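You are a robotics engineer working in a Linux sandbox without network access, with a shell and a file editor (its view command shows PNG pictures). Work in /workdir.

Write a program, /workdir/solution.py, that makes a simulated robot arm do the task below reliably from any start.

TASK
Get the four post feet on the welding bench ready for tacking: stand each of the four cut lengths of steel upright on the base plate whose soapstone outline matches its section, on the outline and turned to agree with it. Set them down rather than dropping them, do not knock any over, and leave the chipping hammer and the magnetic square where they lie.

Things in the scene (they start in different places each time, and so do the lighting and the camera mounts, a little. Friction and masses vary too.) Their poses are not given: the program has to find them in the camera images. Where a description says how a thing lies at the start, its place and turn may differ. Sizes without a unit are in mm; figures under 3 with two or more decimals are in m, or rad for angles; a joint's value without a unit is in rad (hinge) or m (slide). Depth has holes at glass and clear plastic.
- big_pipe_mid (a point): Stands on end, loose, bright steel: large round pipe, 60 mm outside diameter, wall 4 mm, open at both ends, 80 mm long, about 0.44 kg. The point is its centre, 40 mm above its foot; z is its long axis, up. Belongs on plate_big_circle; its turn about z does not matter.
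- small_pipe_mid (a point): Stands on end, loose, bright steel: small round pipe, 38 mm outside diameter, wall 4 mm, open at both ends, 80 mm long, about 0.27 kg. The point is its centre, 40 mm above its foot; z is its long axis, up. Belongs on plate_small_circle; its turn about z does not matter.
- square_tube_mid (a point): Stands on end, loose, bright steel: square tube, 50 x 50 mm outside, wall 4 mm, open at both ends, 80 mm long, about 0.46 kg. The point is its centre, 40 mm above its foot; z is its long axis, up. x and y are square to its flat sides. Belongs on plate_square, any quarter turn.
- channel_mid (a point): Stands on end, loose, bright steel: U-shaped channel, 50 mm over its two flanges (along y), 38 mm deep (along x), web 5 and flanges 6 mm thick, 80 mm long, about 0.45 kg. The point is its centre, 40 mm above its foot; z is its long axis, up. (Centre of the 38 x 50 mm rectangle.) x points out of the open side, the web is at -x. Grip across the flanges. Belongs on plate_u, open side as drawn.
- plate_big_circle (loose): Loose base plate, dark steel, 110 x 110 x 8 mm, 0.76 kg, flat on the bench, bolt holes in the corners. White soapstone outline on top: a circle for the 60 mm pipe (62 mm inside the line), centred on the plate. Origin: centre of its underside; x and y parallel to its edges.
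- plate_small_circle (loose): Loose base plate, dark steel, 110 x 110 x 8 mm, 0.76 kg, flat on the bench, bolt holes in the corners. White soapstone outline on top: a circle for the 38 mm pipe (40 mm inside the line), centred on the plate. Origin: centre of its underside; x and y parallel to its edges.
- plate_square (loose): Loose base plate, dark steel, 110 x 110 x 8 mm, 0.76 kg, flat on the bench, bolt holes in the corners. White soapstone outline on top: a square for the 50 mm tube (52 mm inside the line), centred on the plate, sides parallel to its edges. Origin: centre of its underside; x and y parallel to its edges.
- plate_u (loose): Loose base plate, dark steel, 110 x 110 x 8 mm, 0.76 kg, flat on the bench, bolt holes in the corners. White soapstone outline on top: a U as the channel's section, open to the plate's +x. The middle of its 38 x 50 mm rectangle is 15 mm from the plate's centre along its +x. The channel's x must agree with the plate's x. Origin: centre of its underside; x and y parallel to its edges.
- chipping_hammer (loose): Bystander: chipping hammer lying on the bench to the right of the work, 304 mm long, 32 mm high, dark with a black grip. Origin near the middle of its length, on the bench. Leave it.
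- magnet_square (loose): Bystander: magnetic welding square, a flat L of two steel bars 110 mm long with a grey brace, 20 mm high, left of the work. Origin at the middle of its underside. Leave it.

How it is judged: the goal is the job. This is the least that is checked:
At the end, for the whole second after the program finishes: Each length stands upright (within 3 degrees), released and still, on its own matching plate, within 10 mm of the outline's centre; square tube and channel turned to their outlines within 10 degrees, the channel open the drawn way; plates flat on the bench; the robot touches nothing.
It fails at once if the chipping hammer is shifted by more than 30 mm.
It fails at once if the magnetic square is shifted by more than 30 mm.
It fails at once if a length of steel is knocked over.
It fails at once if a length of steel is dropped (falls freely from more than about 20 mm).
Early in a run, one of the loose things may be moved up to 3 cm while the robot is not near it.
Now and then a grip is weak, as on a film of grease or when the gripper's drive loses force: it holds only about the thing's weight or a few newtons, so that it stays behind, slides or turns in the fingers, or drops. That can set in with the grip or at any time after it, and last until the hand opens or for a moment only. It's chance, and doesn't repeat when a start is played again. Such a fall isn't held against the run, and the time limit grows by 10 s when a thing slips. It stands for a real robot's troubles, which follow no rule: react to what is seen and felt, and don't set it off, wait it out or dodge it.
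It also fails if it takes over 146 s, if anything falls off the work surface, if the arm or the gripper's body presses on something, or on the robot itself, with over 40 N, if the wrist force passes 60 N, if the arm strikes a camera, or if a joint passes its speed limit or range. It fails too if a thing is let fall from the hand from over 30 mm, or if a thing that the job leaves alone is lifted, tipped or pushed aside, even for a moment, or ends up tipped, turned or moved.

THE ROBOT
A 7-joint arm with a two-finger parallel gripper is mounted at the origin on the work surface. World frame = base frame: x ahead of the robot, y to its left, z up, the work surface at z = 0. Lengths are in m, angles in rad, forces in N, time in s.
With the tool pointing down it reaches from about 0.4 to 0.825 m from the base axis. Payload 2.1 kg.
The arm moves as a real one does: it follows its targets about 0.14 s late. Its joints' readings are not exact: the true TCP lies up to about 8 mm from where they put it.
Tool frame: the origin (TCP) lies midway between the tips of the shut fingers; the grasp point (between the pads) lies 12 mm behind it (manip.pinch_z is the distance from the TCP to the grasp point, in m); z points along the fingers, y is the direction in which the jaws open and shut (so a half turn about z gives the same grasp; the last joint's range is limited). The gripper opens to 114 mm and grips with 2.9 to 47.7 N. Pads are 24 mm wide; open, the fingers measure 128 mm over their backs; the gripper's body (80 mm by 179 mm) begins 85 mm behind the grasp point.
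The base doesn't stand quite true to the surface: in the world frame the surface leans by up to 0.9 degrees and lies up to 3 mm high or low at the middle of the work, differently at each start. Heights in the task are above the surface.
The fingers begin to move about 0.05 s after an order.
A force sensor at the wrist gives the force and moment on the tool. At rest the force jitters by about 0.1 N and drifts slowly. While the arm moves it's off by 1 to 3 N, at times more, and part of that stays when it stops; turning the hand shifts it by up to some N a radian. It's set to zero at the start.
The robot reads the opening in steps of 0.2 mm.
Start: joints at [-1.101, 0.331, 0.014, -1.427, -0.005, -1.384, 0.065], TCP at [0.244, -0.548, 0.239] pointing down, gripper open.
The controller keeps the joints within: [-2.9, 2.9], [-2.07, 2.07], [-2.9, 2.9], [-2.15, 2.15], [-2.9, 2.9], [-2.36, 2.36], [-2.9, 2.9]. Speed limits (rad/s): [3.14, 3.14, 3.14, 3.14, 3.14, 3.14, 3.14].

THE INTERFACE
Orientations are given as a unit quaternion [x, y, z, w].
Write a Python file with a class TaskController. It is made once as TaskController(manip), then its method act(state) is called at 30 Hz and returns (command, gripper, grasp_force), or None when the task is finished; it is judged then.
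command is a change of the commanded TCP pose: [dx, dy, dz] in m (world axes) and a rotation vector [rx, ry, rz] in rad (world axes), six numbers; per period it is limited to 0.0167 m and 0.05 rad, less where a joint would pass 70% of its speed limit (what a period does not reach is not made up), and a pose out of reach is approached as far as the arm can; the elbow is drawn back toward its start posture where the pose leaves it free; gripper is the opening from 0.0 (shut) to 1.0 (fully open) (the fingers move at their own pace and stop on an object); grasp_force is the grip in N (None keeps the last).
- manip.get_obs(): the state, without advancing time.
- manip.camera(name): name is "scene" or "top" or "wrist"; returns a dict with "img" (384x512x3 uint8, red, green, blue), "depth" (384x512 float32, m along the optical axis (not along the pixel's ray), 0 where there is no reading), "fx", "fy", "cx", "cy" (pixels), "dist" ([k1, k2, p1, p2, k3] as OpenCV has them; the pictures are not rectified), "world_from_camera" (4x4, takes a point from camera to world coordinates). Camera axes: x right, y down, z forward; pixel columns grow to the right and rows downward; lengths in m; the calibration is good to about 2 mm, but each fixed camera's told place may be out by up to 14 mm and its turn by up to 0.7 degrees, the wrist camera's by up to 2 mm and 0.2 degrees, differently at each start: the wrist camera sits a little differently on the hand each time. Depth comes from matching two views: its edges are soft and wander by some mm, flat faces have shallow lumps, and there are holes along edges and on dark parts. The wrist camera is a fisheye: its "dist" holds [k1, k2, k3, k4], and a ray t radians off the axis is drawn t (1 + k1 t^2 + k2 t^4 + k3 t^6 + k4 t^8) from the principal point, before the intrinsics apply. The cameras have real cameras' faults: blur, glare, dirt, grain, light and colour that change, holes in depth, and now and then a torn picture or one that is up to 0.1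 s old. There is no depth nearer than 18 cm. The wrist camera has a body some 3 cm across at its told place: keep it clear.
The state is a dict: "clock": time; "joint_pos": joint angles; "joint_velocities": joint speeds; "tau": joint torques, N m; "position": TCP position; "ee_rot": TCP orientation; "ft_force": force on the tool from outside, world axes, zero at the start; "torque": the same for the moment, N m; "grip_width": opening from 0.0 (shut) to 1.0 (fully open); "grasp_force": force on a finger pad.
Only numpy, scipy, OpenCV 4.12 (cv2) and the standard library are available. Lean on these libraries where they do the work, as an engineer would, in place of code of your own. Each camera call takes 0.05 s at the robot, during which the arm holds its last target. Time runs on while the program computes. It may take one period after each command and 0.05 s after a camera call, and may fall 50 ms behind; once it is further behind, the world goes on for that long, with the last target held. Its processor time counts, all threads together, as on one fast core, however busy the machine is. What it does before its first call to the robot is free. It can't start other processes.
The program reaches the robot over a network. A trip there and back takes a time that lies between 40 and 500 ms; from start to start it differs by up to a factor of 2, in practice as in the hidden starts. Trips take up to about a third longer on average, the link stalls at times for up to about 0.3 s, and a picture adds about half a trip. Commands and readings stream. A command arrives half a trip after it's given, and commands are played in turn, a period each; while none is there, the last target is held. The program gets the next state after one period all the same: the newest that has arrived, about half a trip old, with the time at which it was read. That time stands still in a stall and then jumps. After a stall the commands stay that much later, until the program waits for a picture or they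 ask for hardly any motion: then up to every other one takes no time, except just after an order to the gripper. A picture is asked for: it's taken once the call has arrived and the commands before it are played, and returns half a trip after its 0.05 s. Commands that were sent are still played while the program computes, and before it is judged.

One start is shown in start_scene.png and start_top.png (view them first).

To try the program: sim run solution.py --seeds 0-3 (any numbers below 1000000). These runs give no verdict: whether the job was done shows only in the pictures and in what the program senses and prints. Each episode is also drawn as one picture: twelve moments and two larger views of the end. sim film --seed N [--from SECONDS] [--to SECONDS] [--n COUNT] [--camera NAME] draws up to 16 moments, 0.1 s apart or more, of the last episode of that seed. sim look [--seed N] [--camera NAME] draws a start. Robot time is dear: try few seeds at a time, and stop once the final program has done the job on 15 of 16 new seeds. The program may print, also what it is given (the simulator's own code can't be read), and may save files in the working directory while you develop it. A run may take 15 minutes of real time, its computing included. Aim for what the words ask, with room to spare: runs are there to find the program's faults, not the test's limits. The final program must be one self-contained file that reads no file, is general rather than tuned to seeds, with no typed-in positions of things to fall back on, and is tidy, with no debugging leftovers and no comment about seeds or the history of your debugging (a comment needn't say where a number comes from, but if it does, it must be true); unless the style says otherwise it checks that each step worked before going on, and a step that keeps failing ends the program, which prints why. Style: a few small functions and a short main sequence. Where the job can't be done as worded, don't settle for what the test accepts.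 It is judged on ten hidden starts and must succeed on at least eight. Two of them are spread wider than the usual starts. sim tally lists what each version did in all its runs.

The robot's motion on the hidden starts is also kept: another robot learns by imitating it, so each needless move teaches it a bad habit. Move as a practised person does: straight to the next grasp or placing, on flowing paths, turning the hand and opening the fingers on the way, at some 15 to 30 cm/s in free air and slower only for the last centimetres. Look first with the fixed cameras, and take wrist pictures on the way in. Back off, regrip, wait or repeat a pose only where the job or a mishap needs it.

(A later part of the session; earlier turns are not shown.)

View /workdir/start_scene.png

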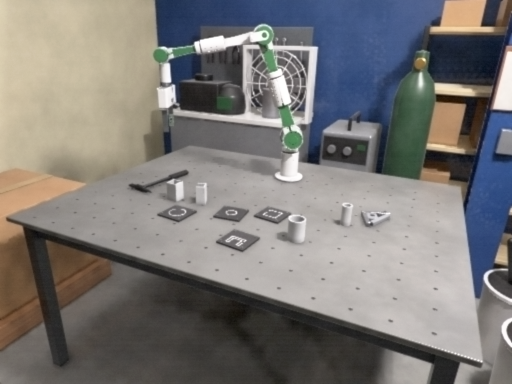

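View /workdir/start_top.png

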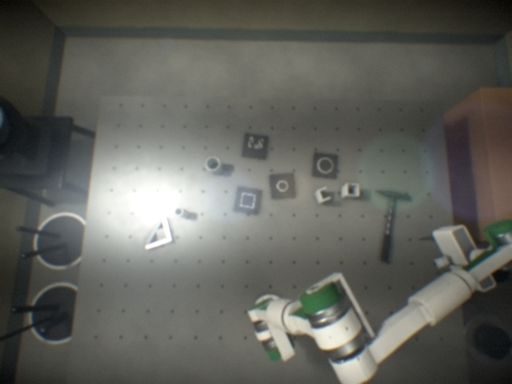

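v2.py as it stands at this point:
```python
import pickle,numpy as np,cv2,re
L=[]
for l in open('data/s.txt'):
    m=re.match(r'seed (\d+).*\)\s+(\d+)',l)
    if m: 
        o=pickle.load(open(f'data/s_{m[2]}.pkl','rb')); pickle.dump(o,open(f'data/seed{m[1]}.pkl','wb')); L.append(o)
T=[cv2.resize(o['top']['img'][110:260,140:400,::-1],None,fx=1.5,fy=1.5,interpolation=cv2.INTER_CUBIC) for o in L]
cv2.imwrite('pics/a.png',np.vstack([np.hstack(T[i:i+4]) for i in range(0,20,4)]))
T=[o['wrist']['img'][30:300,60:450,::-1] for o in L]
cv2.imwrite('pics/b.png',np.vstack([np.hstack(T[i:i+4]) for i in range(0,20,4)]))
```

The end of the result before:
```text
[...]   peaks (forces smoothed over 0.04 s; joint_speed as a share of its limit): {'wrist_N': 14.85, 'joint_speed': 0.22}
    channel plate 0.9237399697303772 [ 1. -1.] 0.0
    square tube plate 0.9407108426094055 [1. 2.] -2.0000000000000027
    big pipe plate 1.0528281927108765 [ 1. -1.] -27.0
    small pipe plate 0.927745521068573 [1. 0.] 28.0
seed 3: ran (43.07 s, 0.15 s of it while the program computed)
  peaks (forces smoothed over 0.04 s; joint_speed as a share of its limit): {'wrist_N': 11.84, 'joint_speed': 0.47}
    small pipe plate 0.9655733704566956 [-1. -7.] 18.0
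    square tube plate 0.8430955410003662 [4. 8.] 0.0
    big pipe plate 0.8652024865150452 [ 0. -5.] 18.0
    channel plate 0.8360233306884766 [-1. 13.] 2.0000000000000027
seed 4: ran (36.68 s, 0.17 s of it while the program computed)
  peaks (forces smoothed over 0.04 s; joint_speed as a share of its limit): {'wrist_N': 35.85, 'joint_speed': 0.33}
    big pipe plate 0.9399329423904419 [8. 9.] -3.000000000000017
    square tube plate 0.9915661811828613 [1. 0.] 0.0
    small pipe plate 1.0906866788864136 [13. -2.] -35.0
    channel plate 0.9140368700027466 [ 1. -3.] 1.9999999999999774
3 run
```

```bash
cd /workdir; cat > show.py <<'E'
import pickle,sys,numpy as np,cv2
rows=[]
for s in sys.argv[1:]:
    shots,log=pickle.load(open(f'data/run{s}.pkl','rb'))
    T=[]
    for n,ph,c,st,i in shots:
        if n!='wrist': continue
        im=c['img'][90:320,150:410,::-1].copy(); cv2.putText(im,f"{s} {st['clock']:.1f} {ph.split('/')[-2]}",(2,12),0,.45,(0,255,255)); T.append(im)
    T+= [T[0]*0]*(-len(T)%7); rows+=[np.hstack(T[i:i+7]) for i in range(0,len(T),7)]
cv2.imwrite('pics/a.png',np.vstack(rows))
E
cat > trace.py <<'E'
import pickle,sys,numpy as np
np.set_printoptions(precision=1,suppress=True,linewidth=170,floatmode='fixed')
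shots,log=pickle.load(open(f'data/run{sys.argv[1]}.pkl','rb'))
a,b,k=float(sys.argv[2]),float(sys.argv[3]),int(sys.argv[4])
for ph,st,p,o,pl in log[::k]:
    if a<st['clock']<b: print(f"{st['clock']:.2f} {ph:28s}",p[:3]*1e3,(st['position']-p[:3])*1e3,f"h{pl[2]*1e3:.1f}",st['ft_force'],f"{o*1e3:.0f} {st['grip_width']*114:.1f} {st['grasp_force']:.1f}")
E
python3 show.py 2 3 4; python3 trace.py 4 2 12 2
```

View /workdir/pics/a.png

```text
2.02 approach                     [ 431.0 -159.9  180.6] [-39.6 -82.0  14.4] h180.6 [-1.4  0.1  0.9] 84 84.0 0.0
2.08 approach                     [ 439.1 -143.2  178.2] [-40.6 -84.2  14.7] h178.2 [0.9 0.6 1.4] 84 84.0 0.0
2.15 approach                     [ 447.1 -126.5  175.8] [-39.7 -82.1  14.4] h175.8 [-1.0  1.6  0.5] 84 84.0 0.0
2.22 approach                     [ 455.1 -109.9  173.4] [-39.7 -82.2  14.5] h173.4 [-0.3  0.5  0.4] 84 84.0 0.0
2.28 approach                     [463.1 -93.2 171.0] [-39.8 -82.4  15.3] h171.0 [-0.5 -0.3  0.1] 84 84.0 0.0
2.35 approach                     [471.2 -76.5 168.6] [-39.8 -82.6  15.9] h168.6 [ 1.2 -0.1 -0.4] 84 84.0 0.0
2.42 approach                     [479.2 -59.8 166.2] [-39.9 -82.9  16.2] h166.2 [-0.3 -0.4 -0.8] 84 84.0 0.0
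2.48 approach                     [487.2 -43.1 163.7] [-40.6 -83.1  15.8] h163.7 [-0.1 -1.1  0.4] 84 84.0 0.0
2.55 approach                     [495.2 -26.5 161.3] [-42.1 -83.1  14.7] h161.3 [-0.8 -0.5 -0.4] 84 84.0 0.0
2.62 approach                     [503.3  -9.8 158.9] [-43.5 -83.5  14.1] h158.9 [ 0.6 -1.5  1.0] 84 84.0 0.0
2.68 approach                     [511.3   6.8 156.5] [-43.8 -84.3  14.0] h156.5 [-0.2  0.5  1.5] 84 84.0 0.0
2.75 approach                     [518.7  22.2 154.3] [-43.1 -83.9  13.9] h154.3 [-0.8 -0.3  0.9] 84 84.0 0.0
2.82 approach                     [524.8  34.9 152.5] [-41.0 -80.1  13.3] h152.5 [-0.4 -0.6  0.6] 84 84.0 0.0
2.88 approach                     [529.2  44.1 151.1] [-36.9 -72.7  12.3] h151.1 [-1.2  1.0  0.6] 84 84.0 0.0
2.95 approach                     [531.8  49.4 150.4] [-31.4 -61.6  10.7] h150.4 [-0.3  2.7  0.5] 84 84.0 0.0
3.02 approach                     [532.8  51.6 150.1] [-24.8 -47.6   8.7] h150.1 [-0.4  0.8 -1.3] 84 84.0 0.0
3.08 approach                     [533.0  52.0 150.0] [-18.2 -32.4   6.8] h150.0 [-0.0  0.1 -1.2] 84 84.0 0.0
3.15 approach/look/wait/step      [533.0  52.0 150.0] [-12.5 -17.3   5.1] h150.0 [0.5 1.9 1.0] 84 84.0 0.0
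3.22 approach/look/wait/step      [533.0  52.0 150.0] [-8.5 -9.1  4.0] h150.0 [0.9 0.7 0.6] 84 84.0 0.0
3.62 grip/glide/step              [531.1  47.0 152.1] [-0.0 -0.9  0.2] h146.6 [-0.2  0.2  0.1] 84 84.0 0.0
3.68 grip/glide/step              [531.7  47.1 150.7] [-0.4 -1.9  1.5] h145.2 [ 0.0  0.2 -0.0] 84 84.0 0.0
3.75 grip/glide/step              [533.3  47.2 147.2] [-1.9 -1.7  4.9] h141.7 [0.1 0.4 0.4] 84 84.0 0.0
3.83 grip/glide/step              [535.8  47.5 141.6] [-4.3 -0.8 10.5] h136.1 [0.1 0.1 0.3] 84 84.0 0.0
3.89 grip/glide/step              [539.1  47.8 134.3] [-7.4  0.0 17.7] h128.8 [-0.3  0.1 -0.0] 84 84.0 0.0
3.96 grip/glide/step              [542.5  48.2 125.7] [-10.2   0.6  25.3] h120.1 [-0.4 -0.3 -0.1] 84 84.0 0.0
3.97 grip/glide/step              [545.7  48.5 116.4] [-13.3   0.3  34.4] h110.8 [-0.3 -0.5 -0.1] 84 84.0 0.0
3.97 grip/glide/step              [548.0  48.8 107.1] [-15.6   0.1  43.8] h101.5 [-0.3 -0.5 -0.1] 84 84.0 0.0
3.97 grip/glide/step              [549.3  48.9  98.2] [-16.9  -0.1  52.6] h92.6 [-0.3 -0.5 -0.1] 84 84.0 0.0
4.22 grip/glide/step              [549.8  49.0  89.8] [-11.1   3.5  46.1] h84.3 [ 0.5  0.1 -0.2] 84 84.0 0.0
4.29 grip/glide/step              [549.9  49.0  81.8] [-10.5   3.6  53.0] h76.2 [ 0.1 -0.1 -0.5] 84 84.0 0.0
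4.36 grip/glide/step              [549.9  49.0  74.0] [-9.9  3.0 58.8] h68.4 [-0.2  0.4  0.3] 84 84.0 0.0
4.42 grip/glide/step              [549.9  49.0  67.1] [-8.5  2.2 60.3] h61.5 [-0.4 -0.6  0.5] 84 84.0 0.0
4.48 grip/glide/step              [549.9  49.0  61.7] [-4.1  1.7 59.4] h56.2 [-0.4  0.6 -0.7] 84 84.0 0.0
4.56 grip/glide/step              [549.9  49.0  58.1] [ 1.1  1.3 53.6] h52.6 [ 0.6  1.4 -0.9] 84 84.0 0.0
4.62 grip/glide/step              [549.9  49.0  56.3] [ 1.8  0.7 46.2] h50.7 [ 0.7  0.2 -0.2] 84 84.0 0.0
4.69 grip/glide/step              [549.9  49.0  55.7] [ 1.8  0.3 37.9] h50.2 [ 0.8 -0.6  0.3] 84 84.0 0.0
4.75 grip/glide/step              [549.9  49.0  55.7] [ 1.7  1.0 30.5] h50.1 [ 1.1 -0.8  0.7] 84 84.0 0.0
4.82 grip/wait/step               [549.9  49.0  55.7] [ 1.4  1.9 22.5] h50.1 [ 0.4 -0.4  1.4] 84 84.0 0.0
4.89 grip/wait/step               [549.9  49.0  55.7] [ 1.1  3.3 14.4] h50.1 [0.5 0.8 0.4] 0 84.0 0.0
4.95 grip/wait/step               [549.9  49.0  55.7] [1.0 4.8 9.3] h50.1 [-0.7  0.5 -0.0] 0 84.0 0.0
5.03 grip/wait/step               [549.9  49.0  55.7] [0.7 5.8 4.5] h50.1 [-0.1  0.4 -0.2] 0 84.0 0.0
5.09 grip/wait/step               [549.9  49.0  55.7] [0.6 5.8 2.0] h50.1 [-0.2  1.0 -0.3] 0 84.0 0.0
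5.16 grip/wait/step               [549.9  49.0  55.7] [0.7 4.7 0.8] h50.1 [ 0.0  0.4 -0.2] 0 84.0 0.0
5.22 grip/wait/step               [549.9  49.0  55.7] [0.5 3.6 0.2] h50.1 [ 0.4  0.2 -0.2] 0 84.0 0.0
5.29 grip/wait/step               [549.9  49.0  55.7] [ 0.2  2.8 -0.2] h50.1 [0.0 0.2 0.6] 0 83.0 0.0
5.36 grip/wait/step               [549.9  49.0  55.7] [-0.2  2.1 -0.5] h50.1 [-0.4  0.5  0.2] 0 76.6 0.0
5.42 grip/wait/step               [549.9  49.0  55.7] [-0.6  1.6 -0.9] h50.1 [-0.2  0.2 -0.1] 0 68.1 0.0
5.49 grip/wait/step               [549.9  49.0  55.7] [-1.3  1.2 -1.2] h50.1 [ 0.6 -0.1  0.1] 0 59.4 0.4
5.56 carry/glide/step             [549.9  49.0  55.9] [-1.5  1.1 -1.4] h50.4 [-0.2  0.1 -0.1] 0 58.5 30.0
5.62 carry/glide/step             [549.9  49.0  57.4] [-1.5  1.2 -2.9] h51.9 [-0.1 -0.2 -0.6] 0 58.5 30.0
5.69 carry/glide/step             [549.9  49.0  61.1] [-1.5  1.3 -6.6] h55.5 [ 0.0 -0.5 -1.4] 0 58.5 30.0
5.76 carry/glide/step             [549.9  49.0  67.2] [ -1.4   1.6 -12.6] h61.6 [-0.0 -0.1 -1.8] 0 58.5 30.0
5.83 carry/glide/step             [549.9  49.0  75.2] [ -1.2   2.0 -20.6] h69.6 [-0.1 -0.3 -2.5] 0 58.5 30.0
5.89 carry/glide/step             [549.9  49.0  84.0] [ -0.9   2.4 -29.4] h78.4 [-0.2 -0.2 -3.6] 0 58.5 30.0
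5.96 carry/glide/step             [549.9  49.0  92.3] [ -0.7   2.6 -37.7] h86.7 [-0.3  0.2 -3.8] 0 58.5 30.0
6.03 carry/glide/step             [549.9  48.9  98.9] [ -0.3   2.9 -44.0] h93.3 [-0.3 -0.1 -3.9] 0 58.5 30.0
6.09 carry/glide/step             [549.8  47.8 103.2] [  0.4   4.1 -47.3] h97.6 [ 0.1  0.2 -4.1] 0 58.5 30.0
6.16 carry/glide/step             [549.7  44.0 105.1] [  0.8   8.0 -47.2] h99.6 [ 0.4 -0.2 -5.8] 0 58.5 30.0
6.22 carry/glide/step             [549.6  36.2 105.5] [ -0.1  15.5 -42.6] h100.0 [ 0.6  0.7 -4.4] 0 58.5 30.0
6.29 carry/glide/step             [549.4  24.1 105.5] [ -0.1  27.3 -35.0] h100.0 [-1.2 -0.1 -4.0] 0 58.5 30.0
6.36 carry/glide/step             [549.0   8.4 105.5] [  0.8  43.0 -26.2] h100.0 [-1.5 -0.1 -4.4] 0 58.5 30.0
6.42 carry/glide/step             [548.7  -9.6 105.5] [  2.2  61.2 -17.5] h100.0 [-0.2  0.1 -5.2] 0 58.5 30.0
6.49 carry/glide/step             [548.3 -28.3 105.5] [  3.5  79.9 -10.1] h100.0 [ 0.5  0.4 -3.6] 0 58.5 30.0
6.55 carry/glide/step             [548.0 -46.9 105.5] [ 3.5 98.4 -5.4] h100.0 [ 0.8  0.1 -3.3] 0 58.5 30.0
6.62 carry/glide/step             [547.6 -65.6 105.5] [  3.2 116.2  -2.1] h100.0 [-0.1  2.0 -3.6] 0 58.5 30.0
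6.69 carry/glide/step             [547.2 -84.3 105.5] [  3.5 128.2  -0.6] h100.0 [-0.1  0.6 -2.9] 0 58.5 27.4
6.76 carry/glide/step             [ 546.9 -102.9  105.5] [  3.9 135.5   0.0] h100.0 [-0.7  1.8 -3.6] 0 58.5 26.7
6.82 carry/glide/step             [ 546.5 -121.6  105.5] [  2.9 142.1   0.0] h100.0 [-0.5  2.2 -5.6] 0 58.4 30.0
6.89 carry/glide/step             [ 546.1 -140.3  105.5] [  2.2 141.3   0.4] h100.0 [ 0.3  1.9 -4.3] 0 58.4 30.0
6.96 carry/glide/step             [ 545.8 -158.9  105.5] [  2.3 141.4   1.2] h100.0 [ 1.3 -0.1 -2.6] 0 58.4 30.0
7.03 carry/glide/step             [ 545.4 -177.6  105.5] [  2.8 141.5   2.0] h100.0 [ 0.5  0.4 -3.1] 0 58.4 30.0
7.09 carry/glide/step             [ 545.0 -196.3  105.5] [  3.5 141.5   2.4] h100.0 [-0.4 -0.4 -4.7] 0 58.4 30.0
7.16 carry/glide/step             [ 544.7 -214.9  105.4] [  4.3 141.5   2.5] h100.0 [-0.2 -1.0 -4.6] 0 58.4 30.0
7.22 carry/glide/step             [ 544.3 -233.6  105.4] [  4.4 141.4   2.6] h100.0 [-0.8 -0.6 -4.2] 0 58.4 30.0
7.29 carry/glide/step             [ 543.9 -252.2  105.4] [  4.3 141.4   2.6] h100.0 [ 1.1 -0.2 -3.0] 0 58.4 30.0
7.36 carry/glide/step             [ 543.6 -270.0  105.4] [  4.3 140.5   2.6] h100.0 [ 0.6 -0.5 -3.5] 0 58.4 30.0
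7.42 carry/glide/step             [ 543.3 -285.3  105.4] [  4.3 137.2   2.7] h100.0 [ 0.3  1.0 -3.8] 0 58.4 30.0
7.49 carry/glide/step             [ 543.1 -296.7  105.4] [  4.2 129.9   2.6] h100.0 [-0.8 -0.2 -2.5] 0 58.4 30.0
7.56 carry/glide/step             [ 542.9 -303.8  105.4] [  4.0 118.4   2.7] h100.0 [ 0.5  0.3 -2.9] 0 58.4 30.0
7.62 carry/glide/step             [ 542.9 -307.2  105.4] [  3.7 103.2   2.7] h100.0 [ 0.0  1.1 -3.0] 0 58.4 30.0
7.69 carry/glide/step             [ 542.8 -308.0  105.4] [ 3.4 85.3  2.7] h100.0 [ 0.7  1.0 -2.3] 0 58.4 30.0
7.76 set_down/look/wait/step      [ 542.8 -308.0  105.4] [ 3.0 66.7  2.7] h100.0 [ 0.8 -1.1 -3.4] 0 58.4 30.0
7.83 set_down/look/wait/step      [ 542.8 -308.0  105.4] [ 2.4 48.3  2.7] h100.0 [ 0.5 -0.7 -4.1] 0 58.4 30.0
8.34 set_down/glide/step          [ 543.7 -304.6  105.5] [0.1 0.0 0.1] h99.0 [-0.3  0.2 -4.0] 0 58.4 30.0
8.41 set_down/glide/step          [ 543.9 -304.5  104.5] [-0.1 -0.2  1.1] h98.0 [-0.4  0.2 -3.7] 0 58.4 30.0
8.47 set_down/glide/step          [ 544.4 -304.0  101.8] [-0.6 -0.8  3.6] h95.3 [-0.1  0.3 -3.8] 0 58.4 30.0
8.54 set_down/glide/step          [ 545.3 -303.3   97.4] [-1.6 -1.6  8.0] h90.9 [-0.4  0.2 -3.7] 0 58.4 30.0
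8.61 set_down/glide/step          [ 546.4 -302.4   91.6] [-2.7 -2.7 13.7] h85.1 [-0.1 -0.0 -3.8] 0 58.4 30.0
8.68 set_down/glide/step          [ 547.7 -301.3   85.1] [-3.9 -3.9 19.7] h78.6 [-0.3 -0.1 -3.6] 0 58.4 30.0
8.74 set_down/glide/step          [ 548.9 -300.3   78.9] [-4.3 -5.0 24.7] h72.4 [-0.3  0.1 -3.9] 0 58.4 30.0
8.80 set_down/glide/step          [ 549.9 -299.5   73.9] [-3.9 -6.0 27.6] h67.4 [ 0.6  0.4 -2.9] 0 58.4 30.0
8.88 set_down/glide/step          [ 550.6 -298.9   70.5] [-2.7 -7.1 25.4] h64.1 [ 0.6 -0.6 -3.6] 0 58.4 30.0
8.94 set_down/glide/step          [ 550.9 -298.7   68.9] [-3.1 -6.2 20.7] h62.4 [ 0.9  0.6 -4.4] 0 58.4 30.0
9.01 set_down/glide/step          [ 551.0 -298.6   68.5] [-3.5 -4.7 19.3] h62.0 [-4.3  3.0 20.1] 0 58.4 30.0
9.07 set_down/wait/step           [ 551.0 -298.6   68.5] [-1.0 -5.7 18.9] h62.0 [-5.3  4.2 30.3] 84 58.4 30.0
9.13 set_down/wait/step           [ 551.0 -298.6   68.5] [ 1.4 -7.7 18.8] h62.0 [-5.2  4.3 32.4] 84 58.4 30.0
9.21 set_down/wait/step           [ 551.0 -298.6   68.5] [ 4.0 -9.9 18.7] h62.0 [-4.6  4.8 34.8] 84 58.4 30.0
9.28 set_down/wait/step           [ 551.0 -298.6   68.5] [  4.2 -10.1  18.6] h62.0 [-5.6  4.1 23.0] 84 58.5 10.1
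9.34 set_down/wait/step           [ 551.0 -298.6   68.5] [ 0.5 -4.2  6.1] h62.0 [-1.3  3.4 -1.0] 84 63.8 0.0
9.40 set_down/wait/step           [ 551.0 -298.6   68.5] [ 1.1 -0.6  2.4] h62.0 [-0.1  1.0 -0.3] 84 70.8 0.0
9.47 set_down/look/wait/step      [ 551.0 -298.6   68.5] [ 3.3 -0.1  1.1] h62.0 [0.8 0.2 0.8] 84 80.1 0.0
9.53 approach                     [ 551.0 -298.6   68.5] [ 1.7 -0.4  0.3] h62.3 [0.0 0.1 0.6] 84 82.8 0.0
9.88 approach                     [ 551.0 -298.6   69.8] [ 0.2 -1.1 -2.0] h63.5 [-0.2  0.2  0.2] 84 84.0 0.0
9.93 approach                     [ 551.0 -298.6   74.2] [ 0.2 -1.2 -6.4] h67.9 [ 0.1 -0.0  0.2] 84 84.0 0.0
10.01 approach                     [ 551.0 -298.5   82.8] [  0.3  -1.2 -15.0] h76.5 [ 0.3 -0.1  0.3] 84 84.0 0.0
10.07 approach                     [ 551.0 -298.4   95.3] [  0.1  -1.1 -27.6] h89.0 [-0.1 -0.1  0.1] 84 84.0 0.0
10.14 approach                     [ 550.7 -298.1  110.3] [ -0.4  -1.2 -42.6] h104.0 [0.3 0.2 0.1] 84 84.0 0.0
10.21 approach                     [ 549.2 -296.4  125.6] [ -0.5  -2.0 -57.3] h119.3 [ 0.7  0.9 -0.3] 74 84.0 0.0
10.28 approach                     [ 545.3 -292.3  138.9] [  1.6  -5.2 -65.7] h132.7 [-0.2  0.2 -1.4] 74 84.0 0.0
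10.34 approach                     [ 538.6 -285.2  148.6] [  8.3 -12.3 -65.1] h142.4 [-0.2 -0.3 -1.7] 74 84.0 0.0
10.40 approach                     [ 528.9 -275.1  154.0] [ 19.2 -23.0 -58.9] h147.9 [-0.7  1.6 -0.8] 74 84.0 0.0
10.47 approach                     [ 517.2 -262.8  155.8] [ 31.5 -35.2 -46.3] h149.8 [ 0.2 -0.7 -0.8] 74 80.3 0.0
10.53 approach                     [ 504.4 -249.4  155.9] [ 42.0 -47.0 -32.2] h150.0 [-0.1 -1.3 -0.8] 74 75.6 0.0
10.61 approach                     [ 491.5 -236.0  155.9] [ 51.1 -55.4 -17.7] h150.0 [-0.3 -0.7  0.2] 74 74.4 0.0
10.68 approach                     [ 478.6 -222.5  155.8] [ 57.8 -61.6  -8.0] h150.0 [-0.7 -0.5  1.7] 74 74.1 0.0
10.74 approach                     [ 466.3 -209.6  155.7] [ 60.2 -63.9  -2.9] h150.0 [-0.2 -2.8 -0.4] 74 74.1 0.0
10.81 approach                     [ 455.7 -198.6  155.6] [ 59.2 -62.6  -0.6] h150.0 [ 0.6 -1.3 -1.1] 74 74.1 0.0
10.88 approach                     [ 447.8 -190.3  155.6] [ 54.8 -57.6   0.4] h150.0 [-1.1 -0.1 -0.5] 74 74.1 0.0
10.94 approach                     [ 442.8 -185.1  155.5] [ 47.2 -49.4   0.8] h150.0 [0.8 0.8 0.8] 74 74.1 0.0
11.01 approach                     [ 440.5 -182.7  155.5] [ 37.0 -38.5   1.0] h150.0 [-0.8  1.7  0.8] 74 74.1 0.0
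11.07 approach                     [ 439.9 -182.1  155.5] [ 25.2 -25.8   1.2] h150.0 [-1.1  2.6  1.4] 74 74.1 0.0
11.13 approach/look/wait/step      [ 439.9 -182.1  155.5] [ 16.6 -15.4   1.1] h150.0 [-0.1  2.1  1.2] 74 74.1 0.0
11.21 approach/look/wait/step      [ 439.9 -182.1  155.5] [ 8.4 -7.6  1.1] h150.0 [-1.4  0.8 -0.1] 74 74.1 0.0
11.54 grip/glide/step              [ 440.0 -182.9  155.2] [-0.1 -0.0  0.1] h148.4 [-0.6  1.0 -0.2] 74 74.1 0.0
11.61 grip/glide/step              [ 440.0 -183.1  153.6] [-0.2  0.0  1.6] h146.8 [-0.4  0.7  0.1] 74 74.1 0.0
11.68 grip/glide/step              [ 439.9 -183.5  149.8] [-0.1  0.4  5.3] h143.0 [-0.2  0.6  0.1] 74 74.1 0.0
11.74 grip/glide/step              [ 439.7 -184.1  143.7] [ 0.2  0.9 11.4] h136.9 [-0.4  1.0  0.2] 74 74.1 0.0
11.81 grip/glide/step              [ 439.5 -185.0  135.6] [ 0.7  1.6 19.3] h128.8 [-0.0  0.8  0.5] 74 74.1 0.0
11.88 grip/glide/step              [ 439.3 -185.9  126.2] [ 1.3  2.2 28.0] h119.4 [-0.9  0.3  0.7] 74 74.1 0.0
11.94 grip/glide/step              [ 439.1 -186.6  116.3] [ 1.8  2.7 36.1] h109.5 [-0.3  0.3  1.6] 74 74.1 0.0
Traceback (most recent call last):
  File "/workdir/show.py", line 8, in <module>
    im=c['img'][90:320,150:410,::-1].copy(); cv2.putText(im,f"{s} {st['clock']:.1f} {ph.split('/')[-2]}",(2,12),0,.45,(0,255,255)); T.append(im)
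                                                                                     ~~~~~~~~~~~~~^^^^
IndexError: list index out of range
```

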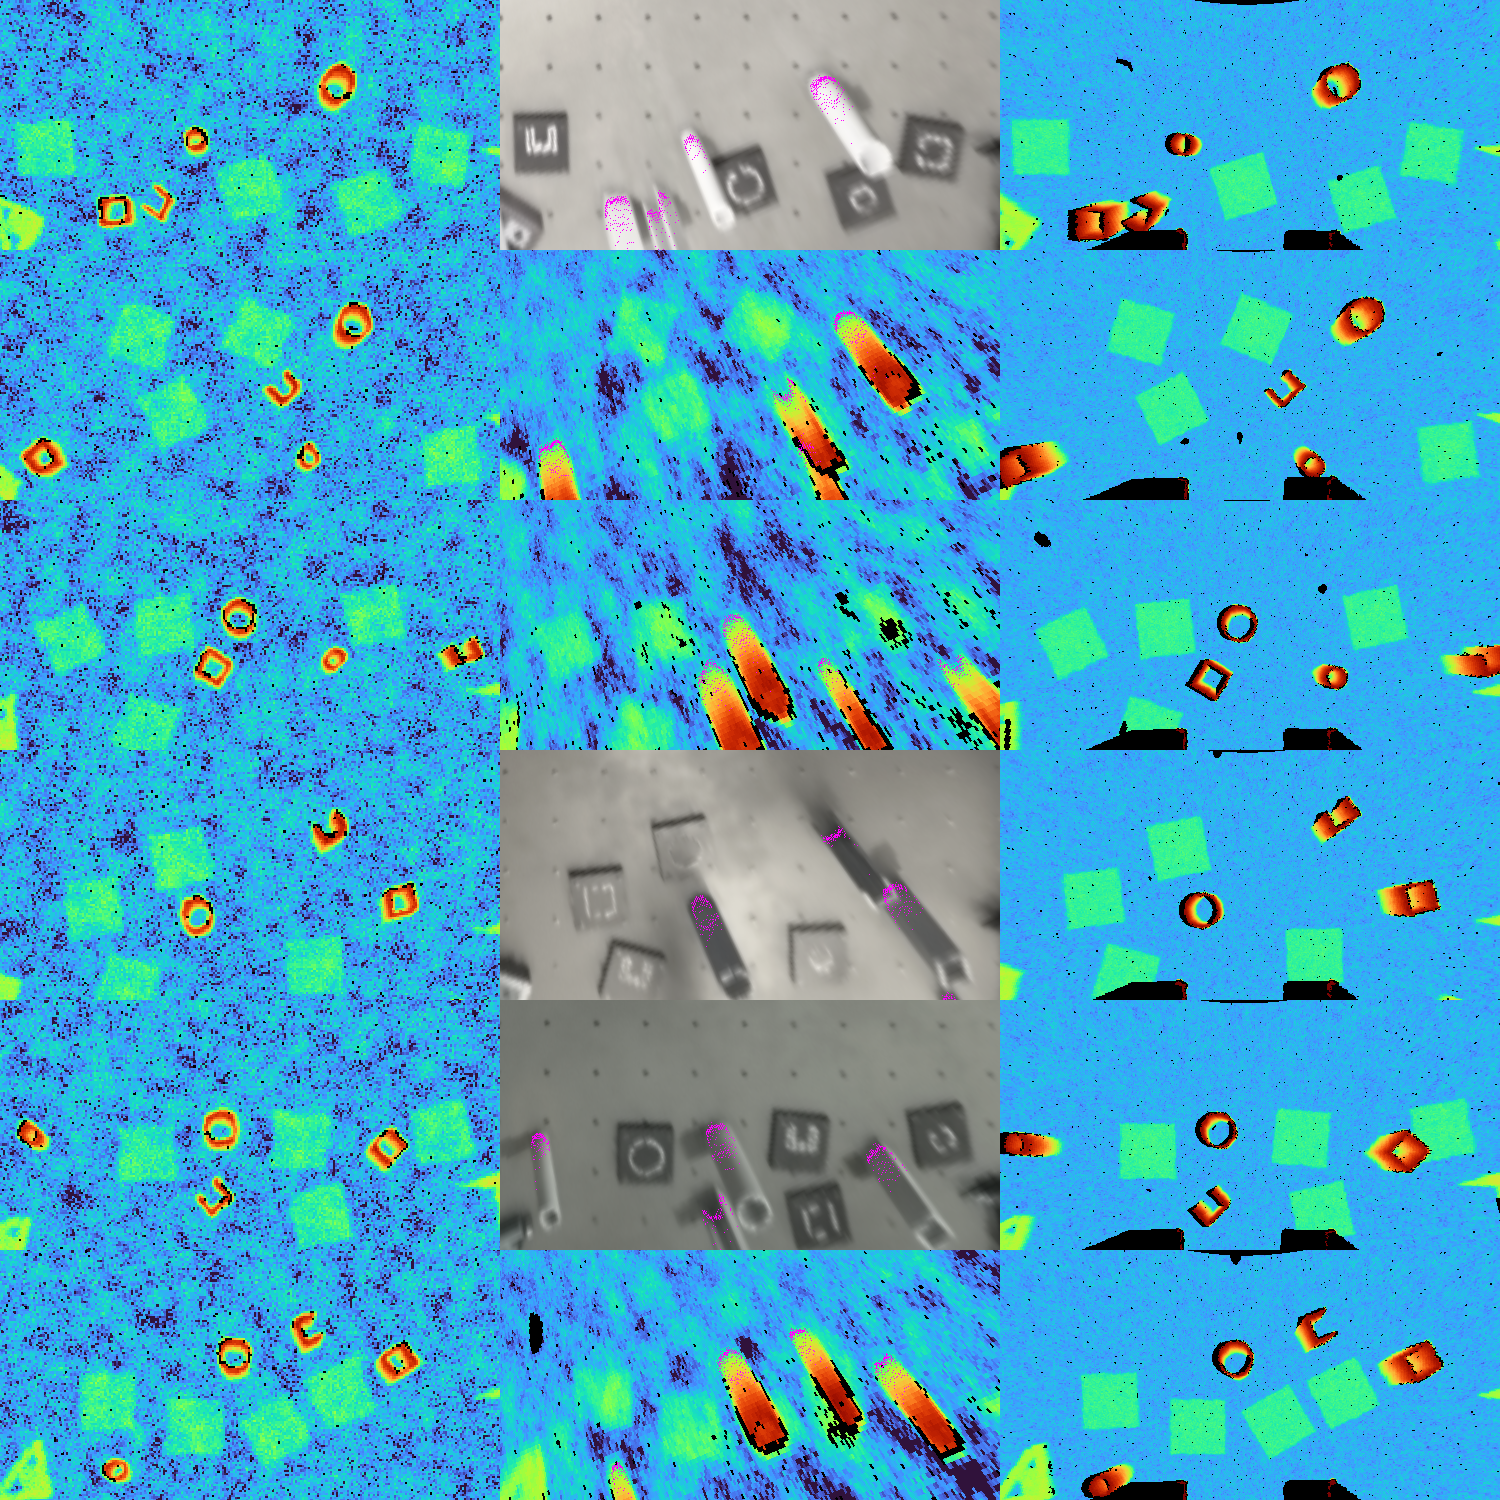

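```bash
cd /workdir; sed -i "s/ph.split('\/')\[-2\]/ph.split('\/')[-1]/" show.py; python3 show.py 2 3 4; ls pics
```

View /workdir/pics/a.png

```text
a.png
b.png
film_22_10.png
film_22_11.png
film_22_12.png
film_22_13.png
film_22_14.png
film_22_15.png
film_22_16.png
film_22_17.png
film_22_18.png
film_22_19.png
film_22_2.png
film_22_20.png
film_22_21.png
film_22_3.png
film_22_4.png
film_22_5.png
film_22_6.png
film_22_7.png
film_22_8.png
film_22_9.png
film_25_2.png
film_25_3.png
film_25_4.png
film_2_0.png
film_2_1.png
p0.png
p1.png
```

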